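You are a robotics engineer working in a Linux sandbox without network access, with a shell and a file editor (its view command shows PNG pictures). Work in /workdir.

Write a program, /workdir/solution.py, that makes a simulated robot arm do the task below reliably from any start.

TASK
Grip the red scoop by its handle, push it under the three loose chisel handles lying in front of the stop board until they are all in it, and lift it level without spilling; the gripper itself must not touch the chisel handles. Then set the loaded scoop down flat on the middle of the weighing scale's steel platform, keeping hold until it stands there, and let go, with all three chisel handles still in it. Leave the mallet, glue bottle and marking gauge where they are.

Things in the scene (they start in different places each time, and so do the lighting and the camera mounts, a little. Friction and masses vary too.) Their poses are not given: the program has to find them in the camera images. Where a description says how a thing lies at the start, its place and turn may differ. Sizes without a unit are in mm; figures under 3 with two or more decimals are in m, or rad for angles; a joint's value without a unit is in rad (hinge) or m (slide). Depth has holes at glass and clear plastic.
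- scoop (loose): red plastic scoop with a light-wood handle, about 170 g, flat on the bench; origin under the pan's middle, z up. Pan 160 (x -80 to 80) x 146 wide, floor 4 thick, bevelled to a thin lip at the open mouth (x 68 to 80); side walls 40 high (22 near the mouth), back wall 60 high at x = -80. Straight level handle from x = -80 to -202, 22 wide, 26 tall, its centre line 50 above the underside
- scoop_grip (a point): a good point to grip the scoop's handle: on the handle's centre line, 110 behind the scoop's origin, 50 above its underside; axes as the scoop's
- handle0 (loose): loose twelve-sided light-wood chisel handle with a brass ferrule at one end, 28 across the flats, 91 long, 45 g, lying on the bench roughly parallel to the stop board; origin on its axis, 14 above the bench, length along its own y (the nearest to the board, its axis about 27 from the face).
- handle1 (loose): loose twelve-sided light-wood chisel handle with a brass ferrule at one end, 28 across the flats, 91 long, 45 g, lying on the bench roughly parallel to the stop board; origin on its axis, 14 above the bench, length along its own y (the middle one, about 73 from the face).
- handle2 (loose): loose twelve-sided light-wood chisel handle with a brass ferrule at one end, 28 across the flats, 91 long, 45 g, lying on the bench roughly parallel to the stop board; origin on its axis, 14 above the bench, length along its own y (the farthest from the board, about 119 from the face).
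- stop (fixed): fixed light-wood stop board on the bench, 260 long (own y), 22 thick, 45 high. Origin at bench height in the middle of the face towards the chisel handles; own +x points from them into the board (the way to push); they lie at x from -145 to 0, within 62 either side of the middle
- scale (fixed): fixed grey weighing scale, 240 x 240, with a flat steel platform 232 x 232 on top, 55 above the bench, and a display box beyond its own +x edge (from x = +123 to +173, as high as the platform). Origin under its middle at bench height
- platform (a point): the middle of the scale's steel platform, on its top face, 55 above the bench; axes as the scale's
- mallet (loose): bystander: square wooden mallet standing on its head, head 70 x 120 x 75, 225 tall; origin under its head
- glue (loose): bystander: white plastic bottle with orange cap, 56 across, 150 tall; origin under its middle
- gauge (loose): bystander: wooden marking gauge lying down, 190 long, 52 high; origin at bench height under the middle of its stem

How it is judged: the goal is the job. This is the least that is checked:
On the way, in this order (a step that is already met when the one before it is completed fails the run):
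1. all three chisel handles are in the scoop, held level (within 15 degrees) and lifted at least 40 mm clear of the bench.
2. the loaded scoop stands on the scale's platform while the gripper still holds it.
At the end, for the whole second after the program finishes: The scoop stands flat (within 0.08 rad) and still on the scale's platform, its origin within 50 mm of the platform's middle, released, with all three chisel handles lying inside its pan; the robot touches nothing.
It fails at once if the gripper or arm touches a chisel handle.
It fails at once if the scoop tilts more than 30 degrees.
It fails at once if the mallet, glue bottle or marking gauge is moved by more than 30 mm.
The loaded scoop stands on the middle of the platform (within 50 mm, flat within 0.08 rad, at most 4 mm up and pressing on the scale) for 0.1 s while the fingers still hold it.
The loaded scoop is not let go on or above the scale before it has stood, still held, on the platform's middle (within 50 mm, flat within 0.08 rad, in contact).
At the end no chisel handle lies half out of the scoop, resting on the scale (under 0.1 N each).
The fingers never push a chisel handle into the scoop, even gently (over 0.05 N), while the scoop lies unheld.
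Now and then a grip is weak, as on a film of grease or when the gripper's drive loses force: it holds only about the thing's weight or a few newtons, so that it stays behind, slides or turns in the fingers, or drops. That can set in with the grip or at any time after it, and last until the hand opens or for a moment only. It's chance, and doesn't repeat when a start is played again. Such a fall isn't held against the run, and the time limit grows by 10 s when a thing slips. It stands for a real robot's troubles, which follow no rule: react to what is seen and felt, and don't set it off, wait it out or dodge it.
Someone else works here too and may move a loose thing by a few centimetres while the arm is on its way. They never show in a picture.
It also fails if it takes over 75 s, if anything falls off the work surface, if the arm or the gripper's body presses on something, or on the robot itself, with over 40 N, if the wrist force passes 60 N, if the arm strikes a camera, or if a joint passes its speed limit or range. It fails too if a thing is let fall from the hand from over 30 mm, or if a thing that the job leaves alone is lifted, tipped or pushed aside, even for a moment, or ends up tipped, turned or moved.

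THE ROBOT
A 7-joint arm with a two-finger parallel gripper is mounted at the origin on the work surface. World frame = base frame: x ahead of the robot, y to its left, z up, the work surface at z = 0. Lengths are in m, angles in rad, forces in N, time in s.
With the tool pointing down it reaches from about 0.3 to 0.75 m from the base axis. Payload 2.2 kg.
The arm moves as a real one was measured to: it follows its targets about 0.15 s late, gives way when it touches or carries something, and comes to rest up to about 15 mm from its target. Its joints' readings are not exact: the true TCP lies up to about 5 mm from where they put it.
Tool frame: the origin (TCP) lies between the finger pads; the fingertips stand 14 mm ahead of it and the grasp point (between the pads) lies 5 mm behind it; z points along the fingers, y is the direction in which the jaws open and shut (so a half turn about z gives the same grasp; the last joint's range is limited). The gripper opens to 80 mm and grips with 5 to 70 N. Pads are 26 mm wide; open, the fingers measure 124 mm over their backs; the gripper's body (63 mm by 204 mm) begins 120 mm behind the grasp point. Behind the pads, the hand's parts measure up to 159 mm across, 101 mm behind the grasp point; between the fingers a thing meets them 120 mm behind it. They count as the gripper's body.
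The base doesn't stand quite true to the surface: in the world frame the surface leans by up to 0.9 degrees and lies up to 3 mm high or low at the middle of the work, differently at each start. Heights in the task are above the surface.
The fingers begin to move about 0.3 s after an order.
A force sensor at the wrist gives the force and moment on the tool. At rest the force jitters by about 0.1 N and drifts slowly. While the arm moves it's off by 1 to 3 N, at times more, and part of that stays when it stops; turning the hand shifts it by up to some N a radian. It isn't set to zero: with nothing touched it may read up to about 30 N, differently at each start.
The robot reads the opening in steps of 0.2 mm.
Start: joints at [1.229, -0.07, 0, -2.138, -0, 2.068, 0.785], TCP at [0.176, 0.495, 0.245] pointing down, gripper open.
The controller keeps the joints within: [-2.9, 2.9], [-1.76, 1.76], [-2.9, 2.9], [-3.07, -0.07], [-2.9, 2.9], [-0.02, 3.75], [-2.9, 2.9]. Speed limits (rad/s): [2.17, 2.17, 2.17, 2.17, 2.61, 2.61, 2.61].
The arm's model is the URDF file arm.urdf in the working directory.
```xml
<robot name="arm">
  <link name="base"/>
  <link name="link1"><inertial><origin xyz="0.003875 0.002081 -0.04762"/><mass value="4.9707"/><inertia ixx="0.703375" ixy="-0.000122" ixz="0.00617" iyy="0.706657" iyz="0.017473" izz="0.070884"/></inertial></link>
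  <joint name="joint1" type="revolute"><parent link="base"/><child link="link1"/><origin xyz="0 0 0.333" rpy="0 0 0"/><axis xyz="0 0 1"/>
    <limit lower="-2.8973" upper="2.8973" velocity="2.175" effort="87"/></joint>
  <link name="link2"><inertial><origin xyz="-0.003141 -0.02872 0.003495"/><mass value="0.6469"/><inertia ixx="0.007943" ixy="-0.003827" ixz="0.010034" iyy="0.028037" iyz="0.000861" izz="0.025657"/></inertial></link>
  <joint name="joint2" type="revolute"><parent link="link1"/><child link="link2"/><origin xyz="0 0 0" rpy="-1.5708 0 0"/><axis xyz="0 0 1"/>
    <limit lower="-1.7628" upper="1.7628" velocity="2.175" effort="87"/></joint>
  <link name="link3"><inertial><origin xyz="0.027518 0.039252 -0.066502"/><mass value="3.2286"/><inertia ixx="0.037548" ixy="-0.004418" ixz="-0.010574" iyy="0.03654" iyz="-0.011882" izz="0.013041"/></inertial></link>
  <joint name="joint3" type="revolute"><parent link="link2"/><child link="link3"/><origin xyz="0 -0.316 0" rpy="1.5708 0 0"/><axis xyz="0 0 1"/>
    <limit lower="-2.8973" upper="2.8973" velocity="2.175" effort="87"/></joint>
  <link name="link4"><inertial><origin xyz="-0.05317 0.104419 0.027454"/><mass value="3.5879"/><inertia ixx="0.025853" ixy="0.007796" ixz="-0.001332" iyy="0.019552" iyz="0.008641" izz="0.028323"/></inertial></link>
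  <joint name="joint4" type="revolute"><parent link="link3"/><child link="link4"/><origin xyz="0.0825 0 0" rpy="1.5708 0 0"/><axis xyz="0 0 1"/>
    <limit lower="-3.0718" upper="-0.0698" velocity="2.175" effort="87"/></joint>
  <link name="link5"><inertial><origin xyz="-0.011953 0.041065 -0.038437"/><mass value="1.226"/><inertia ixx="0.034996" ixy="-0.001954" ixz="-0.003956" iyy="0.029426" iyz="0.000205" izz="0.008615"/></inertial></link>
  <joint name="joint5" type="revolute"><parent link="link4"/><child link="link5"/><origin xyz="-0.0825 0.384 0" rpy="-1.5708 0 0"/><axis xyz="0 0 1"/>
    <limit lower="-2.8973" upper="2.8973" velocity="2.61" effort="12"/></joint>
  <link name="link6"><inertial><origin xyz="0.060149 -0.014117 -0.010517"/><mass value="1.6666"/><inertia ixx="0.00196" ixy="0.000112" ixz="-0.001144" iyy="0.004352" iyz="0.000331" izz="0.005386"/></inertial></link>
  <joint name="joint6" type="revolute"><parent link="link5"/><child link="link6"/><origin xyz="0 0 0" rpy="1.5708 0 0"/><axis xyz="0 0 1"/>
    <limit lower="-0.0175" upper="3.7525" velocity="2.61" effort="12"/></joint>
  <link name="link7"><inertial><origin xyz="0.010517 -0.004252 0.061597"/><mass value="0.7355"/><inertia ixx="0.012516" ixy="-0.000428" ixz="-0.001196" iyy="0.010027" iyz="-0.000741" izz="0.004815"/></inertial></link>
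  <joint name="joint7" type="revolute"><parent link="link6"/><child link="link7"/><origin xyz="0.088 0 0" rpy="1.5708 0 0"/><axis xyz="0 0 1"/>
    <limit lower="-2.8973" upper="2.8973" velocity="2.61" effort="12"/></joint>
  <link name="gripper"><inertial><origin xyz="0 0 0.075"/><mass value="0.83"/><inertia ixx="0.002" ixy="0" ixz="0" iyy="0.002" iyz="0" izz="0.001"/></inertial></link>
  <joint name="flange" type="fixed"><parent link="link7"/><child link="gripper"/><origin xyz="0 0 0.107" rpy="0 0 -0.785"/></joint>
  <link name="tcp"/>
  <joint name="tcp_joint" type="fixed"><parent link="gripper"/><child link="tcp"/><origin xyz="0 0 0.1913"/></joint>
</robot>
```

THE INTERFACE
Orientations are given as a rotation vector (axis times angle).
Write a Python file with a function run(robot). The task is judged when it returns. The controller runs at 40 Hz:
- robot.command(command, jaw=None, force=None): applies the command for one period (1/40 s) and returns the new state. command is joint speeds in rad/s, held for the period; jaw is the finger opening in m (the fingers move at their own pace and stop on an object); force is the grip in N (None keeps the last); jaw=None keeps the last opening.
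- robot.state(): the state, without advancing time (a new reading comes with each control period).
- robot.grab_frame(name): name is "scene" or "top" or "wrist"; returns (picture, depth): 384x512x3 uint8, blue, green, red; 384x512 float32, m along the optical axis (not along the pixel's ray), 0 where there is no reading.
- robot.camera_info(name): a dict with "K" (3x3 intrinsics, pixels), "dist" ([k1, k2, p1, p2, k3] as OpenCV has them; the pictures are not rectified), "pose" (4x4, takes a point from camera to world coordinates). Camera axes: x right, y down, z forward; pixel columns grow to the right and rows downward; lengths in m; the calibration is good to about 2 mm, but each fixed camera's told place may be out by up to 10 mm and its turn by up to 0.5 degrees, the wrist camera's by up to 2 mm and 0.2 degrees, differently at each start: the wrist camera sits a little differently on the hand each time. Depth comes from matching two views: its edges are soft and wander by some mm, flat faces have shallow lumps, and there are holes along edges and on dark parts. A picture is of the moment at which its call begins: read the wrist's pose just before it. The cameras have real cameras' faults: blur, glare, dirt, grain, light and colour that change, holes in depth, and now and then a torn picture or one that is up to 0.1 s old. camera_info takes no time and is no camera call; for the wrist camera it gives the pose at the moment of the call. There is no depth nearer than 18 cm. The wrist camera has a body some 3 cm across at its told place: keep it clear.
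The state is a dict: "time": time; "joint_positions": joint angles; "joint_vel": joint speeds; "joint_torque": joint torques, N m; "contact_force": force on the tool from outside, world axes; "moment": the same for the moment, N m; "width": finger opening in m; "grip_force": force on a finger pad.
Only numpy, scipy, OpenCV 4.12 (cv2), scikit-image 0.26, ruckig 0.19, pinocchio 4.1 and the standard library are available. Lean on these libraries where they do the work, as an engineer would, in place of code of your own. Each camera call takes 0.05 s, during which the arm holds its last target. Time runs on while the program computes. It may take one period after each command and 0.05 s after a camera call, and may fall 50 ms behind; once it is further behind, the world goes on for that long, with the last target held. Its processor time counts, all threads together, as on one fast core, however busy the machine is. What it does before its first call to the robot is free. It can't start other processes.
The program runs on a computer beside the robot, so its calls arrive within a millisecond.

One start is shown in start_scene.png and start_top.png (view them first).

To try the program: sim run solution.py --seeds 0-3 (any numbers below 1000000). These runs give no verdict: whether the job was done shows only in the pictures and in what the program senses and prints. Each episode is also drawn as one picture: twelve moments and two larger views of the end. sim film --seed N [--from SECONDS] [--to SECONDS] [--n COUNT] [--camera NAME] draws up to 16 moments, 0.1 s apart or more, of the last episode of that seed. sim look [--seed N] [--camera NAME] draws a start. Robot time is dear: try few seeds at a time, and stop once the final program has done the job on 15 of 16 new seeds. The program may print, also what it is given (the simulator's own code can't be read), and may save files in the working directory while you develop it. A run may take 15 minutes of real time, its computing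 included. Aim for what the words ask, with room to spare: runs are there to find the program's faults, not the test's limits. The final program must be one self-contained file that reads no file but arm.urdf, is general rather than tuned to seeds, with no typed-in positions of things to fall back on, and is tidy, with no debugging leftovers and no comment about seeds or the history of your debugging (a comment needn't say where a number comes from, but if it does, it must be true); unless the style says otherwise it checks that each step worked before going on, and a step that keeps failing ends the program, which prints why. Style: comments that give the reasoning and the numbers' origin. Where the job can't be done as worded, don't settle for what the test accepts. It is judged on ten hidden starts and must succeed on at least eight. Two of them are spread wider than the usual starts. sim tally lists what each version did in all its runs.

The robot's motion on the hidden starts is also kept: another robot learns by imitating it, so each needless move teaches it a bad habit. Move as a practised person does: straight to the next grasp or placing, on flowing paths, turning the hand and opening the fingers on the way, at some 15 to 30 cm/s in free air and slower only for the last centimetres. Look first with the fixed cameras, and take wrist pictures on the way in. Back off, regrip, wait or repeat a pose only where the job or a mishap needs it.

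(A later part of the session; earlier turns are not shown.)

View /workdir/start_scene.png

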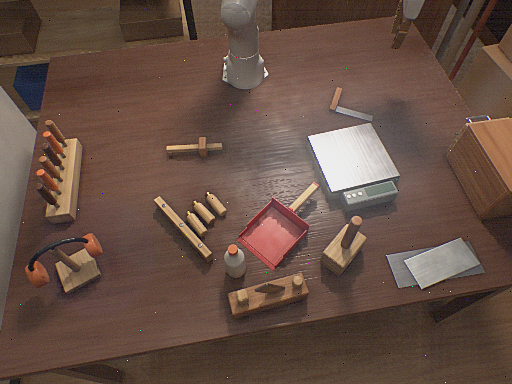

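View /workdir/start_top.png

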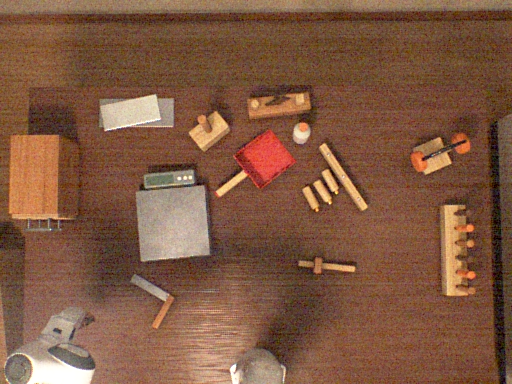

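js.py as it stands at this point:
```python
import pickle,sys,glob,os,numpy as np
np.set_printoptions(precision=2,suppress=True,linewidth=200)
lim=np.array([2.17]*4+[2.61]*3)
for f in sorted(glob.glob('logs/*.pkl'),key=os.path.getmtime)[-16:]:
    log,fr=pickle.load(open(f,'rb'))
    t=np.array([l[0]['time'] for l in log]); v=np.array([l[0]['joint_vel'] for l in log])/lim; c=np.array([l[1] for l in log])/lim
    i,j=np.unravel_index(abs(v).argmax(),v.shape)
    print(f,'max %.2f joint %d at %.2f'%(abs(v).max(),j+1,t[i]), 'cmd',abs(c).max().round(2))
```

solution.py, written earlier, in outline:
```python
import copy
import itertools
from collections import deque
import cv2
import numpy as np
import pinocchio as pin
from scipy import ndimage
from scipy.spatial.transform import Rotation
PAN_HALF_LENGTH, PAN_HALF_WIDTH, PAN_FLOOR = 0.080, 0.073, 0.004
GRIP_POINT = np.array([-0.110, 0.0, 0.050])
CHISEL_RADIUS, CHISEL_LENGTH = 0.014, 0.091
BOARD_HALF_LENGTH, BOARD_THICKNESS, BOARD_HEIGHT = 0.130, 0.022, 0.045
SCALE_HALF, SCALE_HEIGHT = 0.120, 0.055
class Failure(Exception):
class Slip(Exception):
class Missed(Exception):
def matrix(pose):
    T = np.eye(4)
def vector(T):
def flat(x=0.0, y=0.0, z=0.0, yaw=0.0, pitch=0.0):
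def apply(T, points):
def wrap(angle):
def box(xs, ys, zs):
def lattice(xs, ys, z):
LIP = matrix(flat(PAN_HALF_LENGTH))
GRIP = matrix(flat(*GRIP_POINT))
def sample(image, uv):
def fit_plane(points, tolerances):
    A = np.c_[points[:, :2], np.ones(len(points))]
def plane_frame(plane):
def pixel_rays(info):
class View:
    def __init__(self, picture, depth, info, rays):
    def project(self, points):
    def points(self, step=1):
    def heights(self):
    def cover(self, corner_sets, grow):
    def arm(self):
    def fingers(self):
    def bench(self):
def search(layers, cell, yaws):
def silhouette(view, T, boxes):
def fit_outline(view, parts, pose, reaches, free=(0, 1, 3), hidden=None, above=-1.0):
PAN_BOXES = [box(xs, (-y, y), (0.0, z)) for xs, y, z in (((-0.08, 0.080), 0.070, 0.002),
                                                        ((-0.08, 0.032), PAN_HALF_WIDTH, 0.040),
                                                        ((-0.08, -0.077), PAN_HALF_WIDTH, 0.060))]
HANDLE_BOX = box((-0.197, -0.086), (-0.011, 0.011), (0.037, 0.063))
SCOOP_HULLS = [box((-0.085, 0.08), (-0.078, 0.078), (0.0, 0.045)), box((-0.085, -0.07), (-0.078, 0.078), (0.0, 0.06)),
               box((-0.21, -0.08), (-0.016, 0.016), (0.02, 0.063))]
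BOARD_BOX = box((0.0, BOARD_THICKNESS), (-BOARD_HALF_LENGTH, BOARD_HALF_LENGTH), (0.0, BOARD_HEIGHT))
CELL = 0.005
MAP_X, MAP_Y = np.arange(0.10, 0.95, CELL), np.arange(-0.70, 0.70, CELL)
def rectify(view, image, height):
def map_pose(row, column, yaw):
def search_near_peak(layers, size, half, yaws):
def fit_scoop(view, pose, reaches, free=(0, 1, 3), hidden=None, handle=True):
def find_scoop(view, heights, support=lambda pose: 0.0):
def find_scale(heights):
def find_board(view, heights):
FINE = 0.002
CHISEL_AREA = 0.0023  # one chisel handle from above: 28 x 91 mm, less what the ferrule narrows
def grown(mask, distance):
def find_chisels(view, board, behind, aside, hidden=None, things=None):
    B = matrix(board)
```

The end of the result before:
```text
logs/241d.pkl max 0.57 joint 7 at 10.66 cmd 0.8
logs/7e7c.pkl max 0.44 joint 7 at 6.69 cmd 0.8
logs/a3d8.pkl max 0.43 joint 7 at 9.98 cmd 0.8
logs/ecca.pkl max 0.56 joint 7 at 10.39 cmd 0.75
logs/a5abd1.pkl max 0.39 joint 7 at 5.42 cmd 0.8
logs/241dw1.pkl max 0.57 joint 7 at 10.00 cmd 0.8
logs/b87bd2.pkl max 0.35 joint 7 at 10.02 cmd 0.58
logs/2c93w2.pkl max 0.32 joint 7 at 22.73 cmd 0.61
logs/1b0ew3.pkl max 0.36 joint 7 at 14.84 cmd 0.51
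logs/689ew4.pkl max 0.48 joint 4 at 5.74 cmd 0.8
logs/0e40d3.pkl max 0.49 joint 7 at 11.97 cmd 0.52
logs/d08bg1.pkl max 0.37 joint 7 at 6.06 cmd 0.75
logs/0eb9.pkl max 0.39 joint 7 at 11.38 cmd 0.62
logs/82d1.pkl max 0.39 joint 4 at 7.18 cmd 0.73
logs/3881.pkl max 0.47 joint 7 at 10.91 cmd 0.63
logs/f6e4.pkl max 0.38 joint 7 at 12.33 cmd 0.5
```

```bash
cd /workdir && sim run dev.py --seeds 102 && python3 js.py | tail -1
```

View /workdir/pics/film_37_103.png

```text
seed 102: ran (18.43 s, 0.18 s of it while the program computed)
  peaks (forces smoothed over 0.04 s; joint_speed as a share of its limit): {'wrist_N': 8.39, 'joint_speed': 0.72}; upsets: ['scoop was moved 26 mm at 2.8 s']
  printed:
    0.00-0.28 survey ('top', array([678.3, -94.2, -23.8]), array([ 475.8, -242. ,  -92.4]), array([607.5, 272.5]), 2.67)
    2.61-2.68 track_scoop 26.7
    2.96-3.03 track_scoop 47.2
    3.31-3.38 track_scoop 1.7
    3.71-3.78 track_scoop 0.7
    4.71-4.76 look_for_chisels (3, 2.67)
    5.18-5.23 check_hold (0.32, array([ 0.6,  0.3, -0.7,  0.1,  0.1,  0.1]))
    5.23-5.28 calibrate [ 469.4 -253.3  -91.5]
    0.28-5.28 take [644.3 -94.6   0.  -22.6   0.    0. ]
    5.28-5.28 entry_angles [10.  3.]
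    5.93-6.01 check_hold (0.24, array([-0.1, -0.2, -0.2, -0.1,  0.2, -0.2]))
    6.86-6.93 look_for_chisels (3, 2.67)
    7.11-7.18 check_hold (0.31, array([ 0.2, -0.1,  0.1, -0.1, -0.1,  0. ]))
    5.28-9.98 push [-1.1 -3.8 -3.7 -0.1  3.3  0. ]
       route risk 0.009 bulge 0.00 top 0.068
    10.78-10.86 check_hold (1.1, array([-0.8, -0.4, -1.8, -0.1,  0.8, -0.1]))
    12.03-12.11 check_hold (3.38, array([-1.1,  0.1, -2.9,  0. ,  1. ,  0. ]))
    13.48-13.56 check_hold (3.48, array([ 0.8,  0.2,  0.7,  0.1, -0.8,  0. ]))
    13.56-15.46 lower [594.  263.8  55.9 -39.1  -0.2   0.2]
    15.46-15.51 check_hold (3.35, array([-0.8, -0.7,  0.1, -0.3,  0.6,  0. ]))
    Done: the scoop stands 0 mm from the platform's middle with three chisel handles in it.
    q7 max 2.79
    log logs/bf9e.pkl
seed 102 drawn, picture: /workdir/pics/film_38_102.png
1 run
logs/bf9e.pkl max 0.72 joint 5 at 10.78 cmd 0.8
```

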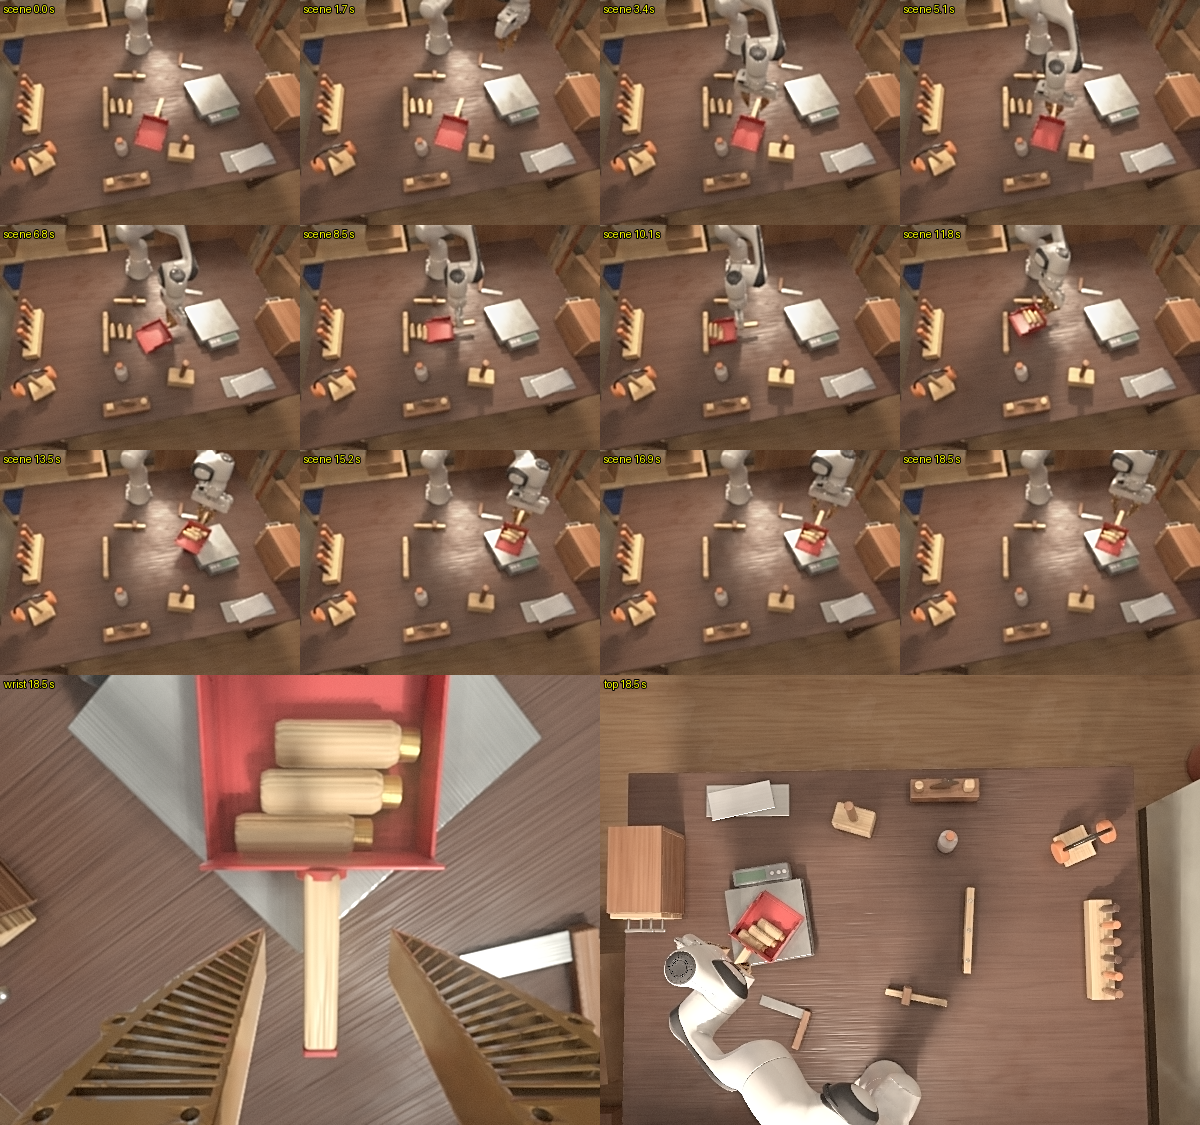

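```bash
cd /workdir && cat > ph.py <<'E'
import pickle,sys,numpy as np, pinocchio as pin
import solution as S
np.set_printoptions(precision=2,suppress=True,linewidth=220)
log,fr=pickle.load(open('logs/%s.pkl'%sys.argv[1],'rb'))
m=pin.buildModelFromUrdf('arm.urdf'); d=m.createData(); f=m.getFrameId('tcp')
def P(q,b,c):
    pin.framesForwardKinematics(m,d,q); p=S.vector(np.linalg.inv(b)@d.oMf[f].homogeneous@c); return np.r_[p[:3]*1e3,np.degrees(p[3:])].round(1)
for st,c,q,b,car,j in log[::3]:
    if float(sys.argv[2])<st['time']<float(sys.argv[3]):
        print('%.2f'%st['time'],st['joint_positions'],st['joint_vel'][[2,4,6]],P(st['joint_positions'],b,car),P(q,b,car))
E
python3 ph.py bf9e 9.0 14
```

```text
9.06 [ 0.26  0.11 -0.31 -2.5   0.17  2.6   2.16] [-0.05  0.05 -0.15] [ 467.6 -209.8   -4.   -90.1    3.     0. ] [ 467.1 -227.4   -4.   -91.1    3.     0. ]
9.13 [ 0.25  0.12 -0.32 -2.5   0.17  2.6   2.15] [-0.04  0.03 -0.15] [ 467.4 -218.6   -4.   -90.6    3.     0. ] [ 466.9 -233.8   -4.   -91.3    3.     0. ]
9.21 [ 0.23  0.12 -0.32 -2.49  0.18  2.6   2.14] [-0.03  0.01 -0.14] [ 467.3 -226.5   -3.9  -91.     3.     0. ] [ 466.8 -238.4   -4.   -91.5    3.     0. ]
9.28 [ 0.22  0.13 -0.32 -2.49  0.18  2.6   2.13] [-0.02  0.01 -0.11] [ 467.2 -233.3   -3.9  -91.3    2.9    0.1] [ 466.7 -241.4   -4.   -91.5    3.     0. ]
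9.36 [ 0.21  0.13 -0.32 -2.48  0.18  2.6   2.12] [-0.    0.   -0.09] [ 467.  -238.2   -3.8  -91.4    2.9    0.1] [ 466.6 -243.5   -4.   -91.5    3.     0. ]
9.43 [ 0.2   0.13 -0.32 -2.48  0.18  2.6   2.11] [-0.    0.   -0.08] [ 466.7 -241.6   -3.7  -91.4    2.9    0.1] [ 466.6 -245.6   -4.   -91.5    3.     0. ]
9.51 [ 0.2   0.13 -0.32 -2.48  0.18  2.6   2.11] [-0.    0.   -0.07] [ 466.3 -244.3   -3.7  -91.4    2.9    0.1] [ 466.5 -247.7   -4.   -91.5    3.     0. ]
9.58 [ 0.2   0.13 -0.32 -2.48  0.18  2.6   2.1 ] [-0.01  0.   -0.05] [ 466.1 -246.6   -3.6  -91.4    2.9    0.2] [ 466.5 -249.8   -4.   -91.5    3.     0. ]
9.66 [ 0.19  0.13 -0.33 -2.48  0.18  2.6   2.1 ] [-0.02  0.   -0.05] [ 465.9 -248.6   -3.5  -91.5    2.9    0.2] [ 466.4 -251.9   -4.   -91.5    3.     0. ]
9.73 [ 0.19  0.13 -0.33 -2.48  0.18  2.6   2.1 ] [-0.02  0.02 -0.06] [ 465.7 -250.2   -3.5  -91.4    2.9    0.1] [ 466.4 -254.    -4.   -91.5    3.     0. ]
9.81 [ 0.19  0.13 -0.33 -2.48  0.18  2.59  2.09] [-0.02  0.03 -0.07] [ 465.5 -251.6   -3.5  -91.5    3.     0.1] [ 466.3 -256.1   -4.   -91.5    3.     0. ]
9.88 [ 0.19  0.13 -0.33 -2.48  0.18  2.59  2.09] [ 0.    0.05 -0.05] [ 465.6 -252.    -3.6  -91.5    3.1    0.1] [ 466.2 -258.2   -4.   -91.5    3.     0. ]
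9.96 [ 0.18  0.13 -0.33 -2.48  0.19  2.59  2.08] [ 0.    0.04 -0.05] [ 465.6 -252.1   -3.7  -91.6    3.3    0. ] [ 466.2 -260.3   -4.   -91.5    3.     0. ]
10.03 [ 0.18  0.13 -0.33 -2.48  0.19  2.58  2.08] [ 0.    0.04 -0.05] [ 465.7 -252.1   -3.8  -91.5    3.4   -0. ] [ 466.2 -261.7   -3.9  -91.5    3.     0. ]
10.11 [ 0.18  0.13 -0.33 -2.47  0.19  2.58  2.08] [ 0.   -0.01  0.  ] [ 465.8 -252.2   -3.9  -91.5    3.5   -0. ] [ 466.2 -258.2   -3.3  -91.5    2.8    0. ]
10.18 [ 0.18  0.13 -0.33 -2.47  0.19  2.58  2.08] [-0.   -0.02  0.02] [ 465.8 -252.    -3.9  -91.5    3.4   -0.1] [ 466.4 -252.4   -1.2  -91.5    2.1    0. ]
10.26 [ 0.18  0.13 -0.33 -2.48  0.18  2.58  2.08] [ 0.   -0.18  0.19] [ 465.7 -252.2   -3.2  -91.5    3.2   -0.1] [ 466.5 -249.5    2.7  -91.5    0.9    0. ]
10.33 [ 0.19  0.13 -0.33 -2.48  0.16  2.59  2.11] [-0.03 -0.37  0.39] [ 465.6 -252.8   -1.5  -91.5    2.6   -0.1] [ 466.5 -248.3    8.7  -91.2   -0.9    0. ]
10.41 [ 0.2   0.13 -0.33 -2.48  0.12  2.6   2.14] [-0.07 -0.69  0.68] [ 465.5 -253.5    1.7  -91.4    1.3   -0.2] [ 466.6 -246.2   16.4  -90.2   -3.2    0. ]
10.48 [ 0.22  0.13 -0.34 -2.49  0.06  2.61  2.21] [-0.06 -1.03  0.97] [ 464.9 -253.2    6.1  -91.    -0.7   -0.3] [ 466.6 -243.2   25.5  -88.2   -6.     0. ]
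10.56 [ 0.25  0.13 -0.34 -2.51 -0.03  2.63  2.29] [-0.06 -1.36  1.13] [ 465.6 -251.1   12.4  -89.8   -3.2   -0.4] [ 466.7 -239.3   35.3  -85.2   -9.     0. ]
10.63 [ 0.28  0.12 -0.35 -2.53 -0.14  2.64  2.37] [-0.05 -1.61  1.18] [ 467.2 -247.5   20.9  -87.8   -6.1   -0.4] [ 466.9 -234.6   44.7  -81.4  -11.9   -0. ]
10.71 [ 0.3   0.09 -0.35 -2.56 -0.27  2.65  2.46] [-0.04 -1.79  1.15] [ 468.9 -242.9   31.1  -85.    -9.    -0.4] [ 467.  -229.6   53.   -77.4  -14.4   -0. ]
10.78 [ 0.32  0.06 -0.35 -2.61 -0.41  2.66  2.54] [-0.02 -1.88  1.07] [ 469.9 -238.    42.   -81.7  -11.9   -0.3] [ 467.1 -225.2   59.5  -73.8  -16.4   -0. ]
10.91 [ 0.34  0.   -0.35 -2.68 -0.63  2.68  2.67] [ 0.02 -1.6   0.82] [ 469.2 -230.3   53.7  -75.9  -15.1   -0.2] [ 466.8 -220.6   63.   -70.   -17.6   -0. ]
10.98 [ 0.34 -0.03 -0.35 -2.72 -0.73  2.69  2.71] [ 0.   -1.26  0.53] [ 467.2 -226.3   58.1  -73.2  -16.4    0. ] [ 466.9 -219.3   64.9  -69.   -18.1   -0. ]
11.06 [ 0.33 -0.05 -0.35 -2.76 -0.82  2.7   2.75] [ 0.03 -0.92  0.42] [ 466.3 -222.1   61.   -70.8  -17.5    0. ] [ 467.  -218.9   66.   -68.7  -18.5   -0. ]
11.13 [ 0.33 -0.06 -0.35 -2.78 -0.87  2.7   2.77] [ 0.08 -0.51  0.25] [ 464.3 -219.3   62.7  -69.2  -18.3   -0.1] [ 467.1 -218.8   66.9  -68.6  -18.7   -0. ]
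11.21 [ 0.33 -0.07 -0.34 -2.79 -0.9   2.7   2.79] [ 0.1  -0.17  0.13] [ 463.7 -217.9   63.6  -68.4  -18.7   -0.3] [ 467.2 -218.8   67.6  -68.6  -18.9   -0. ]
11.28 [ 0.32 -0.07 -0.33 -2.79 -0.9   2.7   2.79] [ 0.11 -0.01  0.  ] [ 464.5 -217.4   64.1  -68.1  -18.8   -0.3] [ 467.3 -218.7   67.9  -68.6  -19.    -0. ]
11.36 [ 0.31 -0.07 -0.32 -2.79 -0.9   2.7   2.79] [ 0.1  0.  -0. ] [ 465.  -217.9   64.8  -68.2  -18.9   -0.2] [ 467.3 -218.7   68.3  -68.6  -18.9   -0. ]
11.43 [ 0.3  -0.07 -0.32 -2.79 -0.9   2.7   2.79] [ 0.09  0.06 -0.06] [ 465.6 -218.8   65.9  -68.4  -18.9   -0.1] [ 467.3 -218.7   69.1  -68.6  -18.6   -0. ]
11.51 [ 0.29 -0.08 -0.31 -2.79 -0.89  2.7   2.78] [ 0.09  0.21 -0.22] [ 466.6 -219.    67.4  -68.5  -18.8    0.1] [ 467.3 -218.7   70.6  -68.6  -18.    -0. ]
11.58 [ 0.28 -0.09 -0.3  -2.79 -0.87  2.7   2.75] [ 0.09  0.35 -0.36] [ 467.7 -218.9   69.8  -68.6  -18.4    0.3] [ 467.3 -218.7   72.8  -68.6  -17.1   -0. ]
11.66 [ 0.28 -0.1  -0.3  -2.79 -0.84  2.69  2.72] [ 0.07  0.51 -0.52] [ 467.7 -219.    72.4  -68.6  -18.     0.3] [ 467.6 -218.1   75.7  -68.5  -15.9   -0. ]
11.73 [ 0.27 -0.12 -0.29 -2.79 -0.79  2.68  2.68] [-0.    0.68 -0.69] [ 467.2 -218.9   74.7  -68.7  -17.2    0.2] [ 468.4 -216.2   79.2  -68.4  -14.5   -0. ]
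11.81 [ 0.27 -0.15 -0.29 -2.79 -0.73  2.66  2.62] [ 0.    0.84 -0.86] [ 467.3 -218.1   77.2  -68.6  -16.1    0.1] [ 470.  -212.5   82.9  -68.2  -13.    -0. ]
11.88 [ 0.27 -0.17 -0.29 -2.79 -0.67  2.64  2.55] [-0.02  0.92 -0.94] [ 468.2 -216.3   79.7  -68.4  -14.8   -0. ] [ 472.5 -206.7   86.4  -67.8  -11.6   -0. ]
11.96 [ 0.28 -0.19 -0.3  -2.78 -0.6   2.62  2.48] [-0.04  0.91 -0.91] [ 470.  -213.2   82.5  -68.1  -13.3   -0.1] [ 476.1 -198.5   89.6  -67.2  -10.3   -0. ]
12.03 [ 0.29 -0.22 -0.3  -2.77 -0.53  2.59  2.42] [-0.05  0.81 -0.77] [ 472.7 -207.9   85.5  -67.7  -11.8   -0.2] [ 480.6 -187.9   92.   -66.5   -9.3    0. ]
12.16 [ 0.32 -0.24 -0.3  -2.75 -0.44  2.55  2.34] [ 0.    0.6  -0.44] [ 478.8 -192.1   85.6  -66.5   -8.6   -0.2] [ 490.4 -165.    90.1  -64.9   -7.3   -0. ]
12.23 [ 0.35 -0.25 -0.3  -2.74 -0.41  2.53  2.31] [ 0.    0.39 -0.21] [ 483.4 -179.9   87.7  -65.7   -7.7   -0.2] [ 497.3 -149.2   91.2  -63.8   -7.1   -0. ]
12.31 [ 0.38 -0.24 -0.3  -2.73 -0.39  2.51  2.31] [ 0.03  0.23 -0.  ] [ 488.8 -166.1   89.1  -64.9   -7.2   -0.2] [ 504.6 -132.4   92.3  -62.7   -7.3   -0. ]
12.38 [ 0.41 -0.24 -0.3  -2.71 -0.37  2.51  2.31] [0.07 0.15 0.06] [ 496.  -150.4   90.8  -63.8   -7.    -0.1] [ 512.1 -115.4   93.6  -61.5   -7.6   -0. ]
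12.46 [ 0.44 -0.22 -0.29 -2.69 -0.36  2.5   2.32] [0.1  0.08 0.15] [ 503.9 -133.7   92.7  -62.7   -7.1    0.1] [519.5 -98.3  94.6 -60.4  -7.8  -0. ]
12.53 [ 0.47 -0.21 -0.28 -2.68 -0.36  2.5   2.33] [0.12 0.06 0.19] [ 511.7 -116.6   94.5  -61.6   -7.3    0.2] [527.  -81.1  95.1 -59.2  -8.   -0. ]
12.61 [ 0.5  -0.19 -0.27 -2.66 -0.35  2.5   2.35] [0.12 0.06 0.18] [519.1 -99.2  95.6 -60.4  -7.6   0.2] [534.5 -63.9  95.3 -58.   -8.   -0. ]
12.68 [ 0.52 -0.17 -0.27 -2.63 -0.35  2.5   2.36] [0.11 0.09 0.11] [526.4 -81.6  95.9 -59.3  -7.8   0.2] [541.9 -46.7  95.3 -56.9  -8.    0. ]
12.76 [ 0.55 -0.14 -0.26 -2.61 -0.34  2.49  2.36] [ 0.1   0.14 -0.  ] [534.  -63.7  95.7 -58.   -7.9   0.1] [549.4 -29.5  95.3 -55.7  -8.    0. ]
12.83 [ 0.58 -0.12 -0.25 -2.59 -0.33  2.49  2.36] [0.09 0.15 0.  ] [541.7 -46.3  95.4 -56.7  -7.9   0.1] [556.9 -12.3  95.3 -54.5  -8.    0. ]
12.91 [ 0.6  -0.09 -0.24 -2.56 -0.32  2.49  2.36] [ 0.08  0.15 -0.  ] [549.2 -29.4  95.5 -55.6  -7.9   0. ] [564.3   4.9  95.3 -53.3  -8.    0. ]
12.98 [ 0.62 -0.07 -0.24 -2.53 -0.31  2.48  2.36] [ 0.08  0.14 -0.  ] [556.6 -12.7  95.7 -54.6  -8.    0. ] [571.8  22.1  95.3 -52.2  -8.    0. ]
13.06 [ 0.64 -0.05 -0.23 -2.5  -0.29  2.48  2.36] [ 0.08  0.15 -0.03] [563.9   4.2  96.1 -53.5  -8.    0.1] [579.3  39.3  95.3 -51.   -8.    0. ]
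13.13 [ 0.66 -0.02 -0.23 -2.47 -0.28  2.47  2.36] [ 0.08  0.15 -0.07] [571.3  21.6  96.3 -52.4  -8.    0.1] [586.8  56.5  95.3 -49.8  -8.    0. ]
13.21 [ 0.68  0.   -0.22 -2.44 -0.27  2.47  2.35] [ 0.08  0.15 -0.09] [578.6  39.1  96.4 -51.1  -8.    0.1] [594.2  73.7  95.3 -48.6  -8.    0. ]
13.28 [ 0.7   0.03 -0.22 -2.41 -0.26  2.46  2.34] [ 0.07  0.15 -0.11] [586.1  56.6  96.3 -49.9  -8.    0.1] [601.7  90.9  95.3 -47.5  -8.    0. ]
13.36 [ 0.72  0.06 -0.21 -2.37 -0.25  2.45  2.33] [ 0.07  0.14 -0.12] [593.6  73.9  96.2 -48.7  -8.    0.1] [609.2 108.1  95.3 -46.3  -8.    0. ]
13.43 [ 0.73  0.08 -0.2  -2.34 -0.24  2.45  2.32] [ 0.07  0.14 -0.13] [601.1  91.1  96.1 -47.5  -8.    0.1] [616.6 125.3  95.3 -45.1  -8.    0. ]
13.51 [ 0.75  0.11 -0.2  -2.3  -0.23  2.44  2.31] [ 0.07  0.13 -0.13] [608.7 108.2  96.1 -46.3  -8.    0.1] [626.3 147.7  95.3 -43.6  -8.    0. ]
13.63 [ 0.77  0.16 -0.19 -2.24 -0.21  2.42  2.3 ] [ 0.06  0.12 -0.12] [621.9 137.   98.  -44.2  -8.8   0.1] [635.8 167.9  97.1 -42.1  -8.8  -0. ]
13.71 [ 0.78  0.19 -0.19 -2.2  -0.2   2.41  2.29] [ 0.06  0.12 -0.15] [628.5 152.6  97.7 -43.2  -8.8   0. ] [641.3 180.9  96.8 -41.2  -8.6  -0. ]
13.78 [ 0.79  0.21 -0.18 -2.17 -0.2   2.41  2.27] [ 0.05  0.13 -0.16] [634.7 167.1  97.5 -42.2  -8.7   0. ] [645.9 191.7  96.3 -40.5  -8.4  -0. ]
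13.86 [ 0.79  0.23 -0.18 -2.13 -0.19  2.4   2.26] [ 0.05  0.14 -0.16] [640.1 180.3  97.2 -41.3  -8.6   0. ] [649.3 200.2  95.3 -40.   -8.1  -0. ]
13.93 [ 0.8   0.25 -0.18 -2.11 -0.17  2.39  2.25] [ 0.05  0.15 -0.17] [644.7 191.6  96.7 -40.6  -8.4   0. ] [651.8 206.2  93.9 -39.6  -7.7  -0. ]
```

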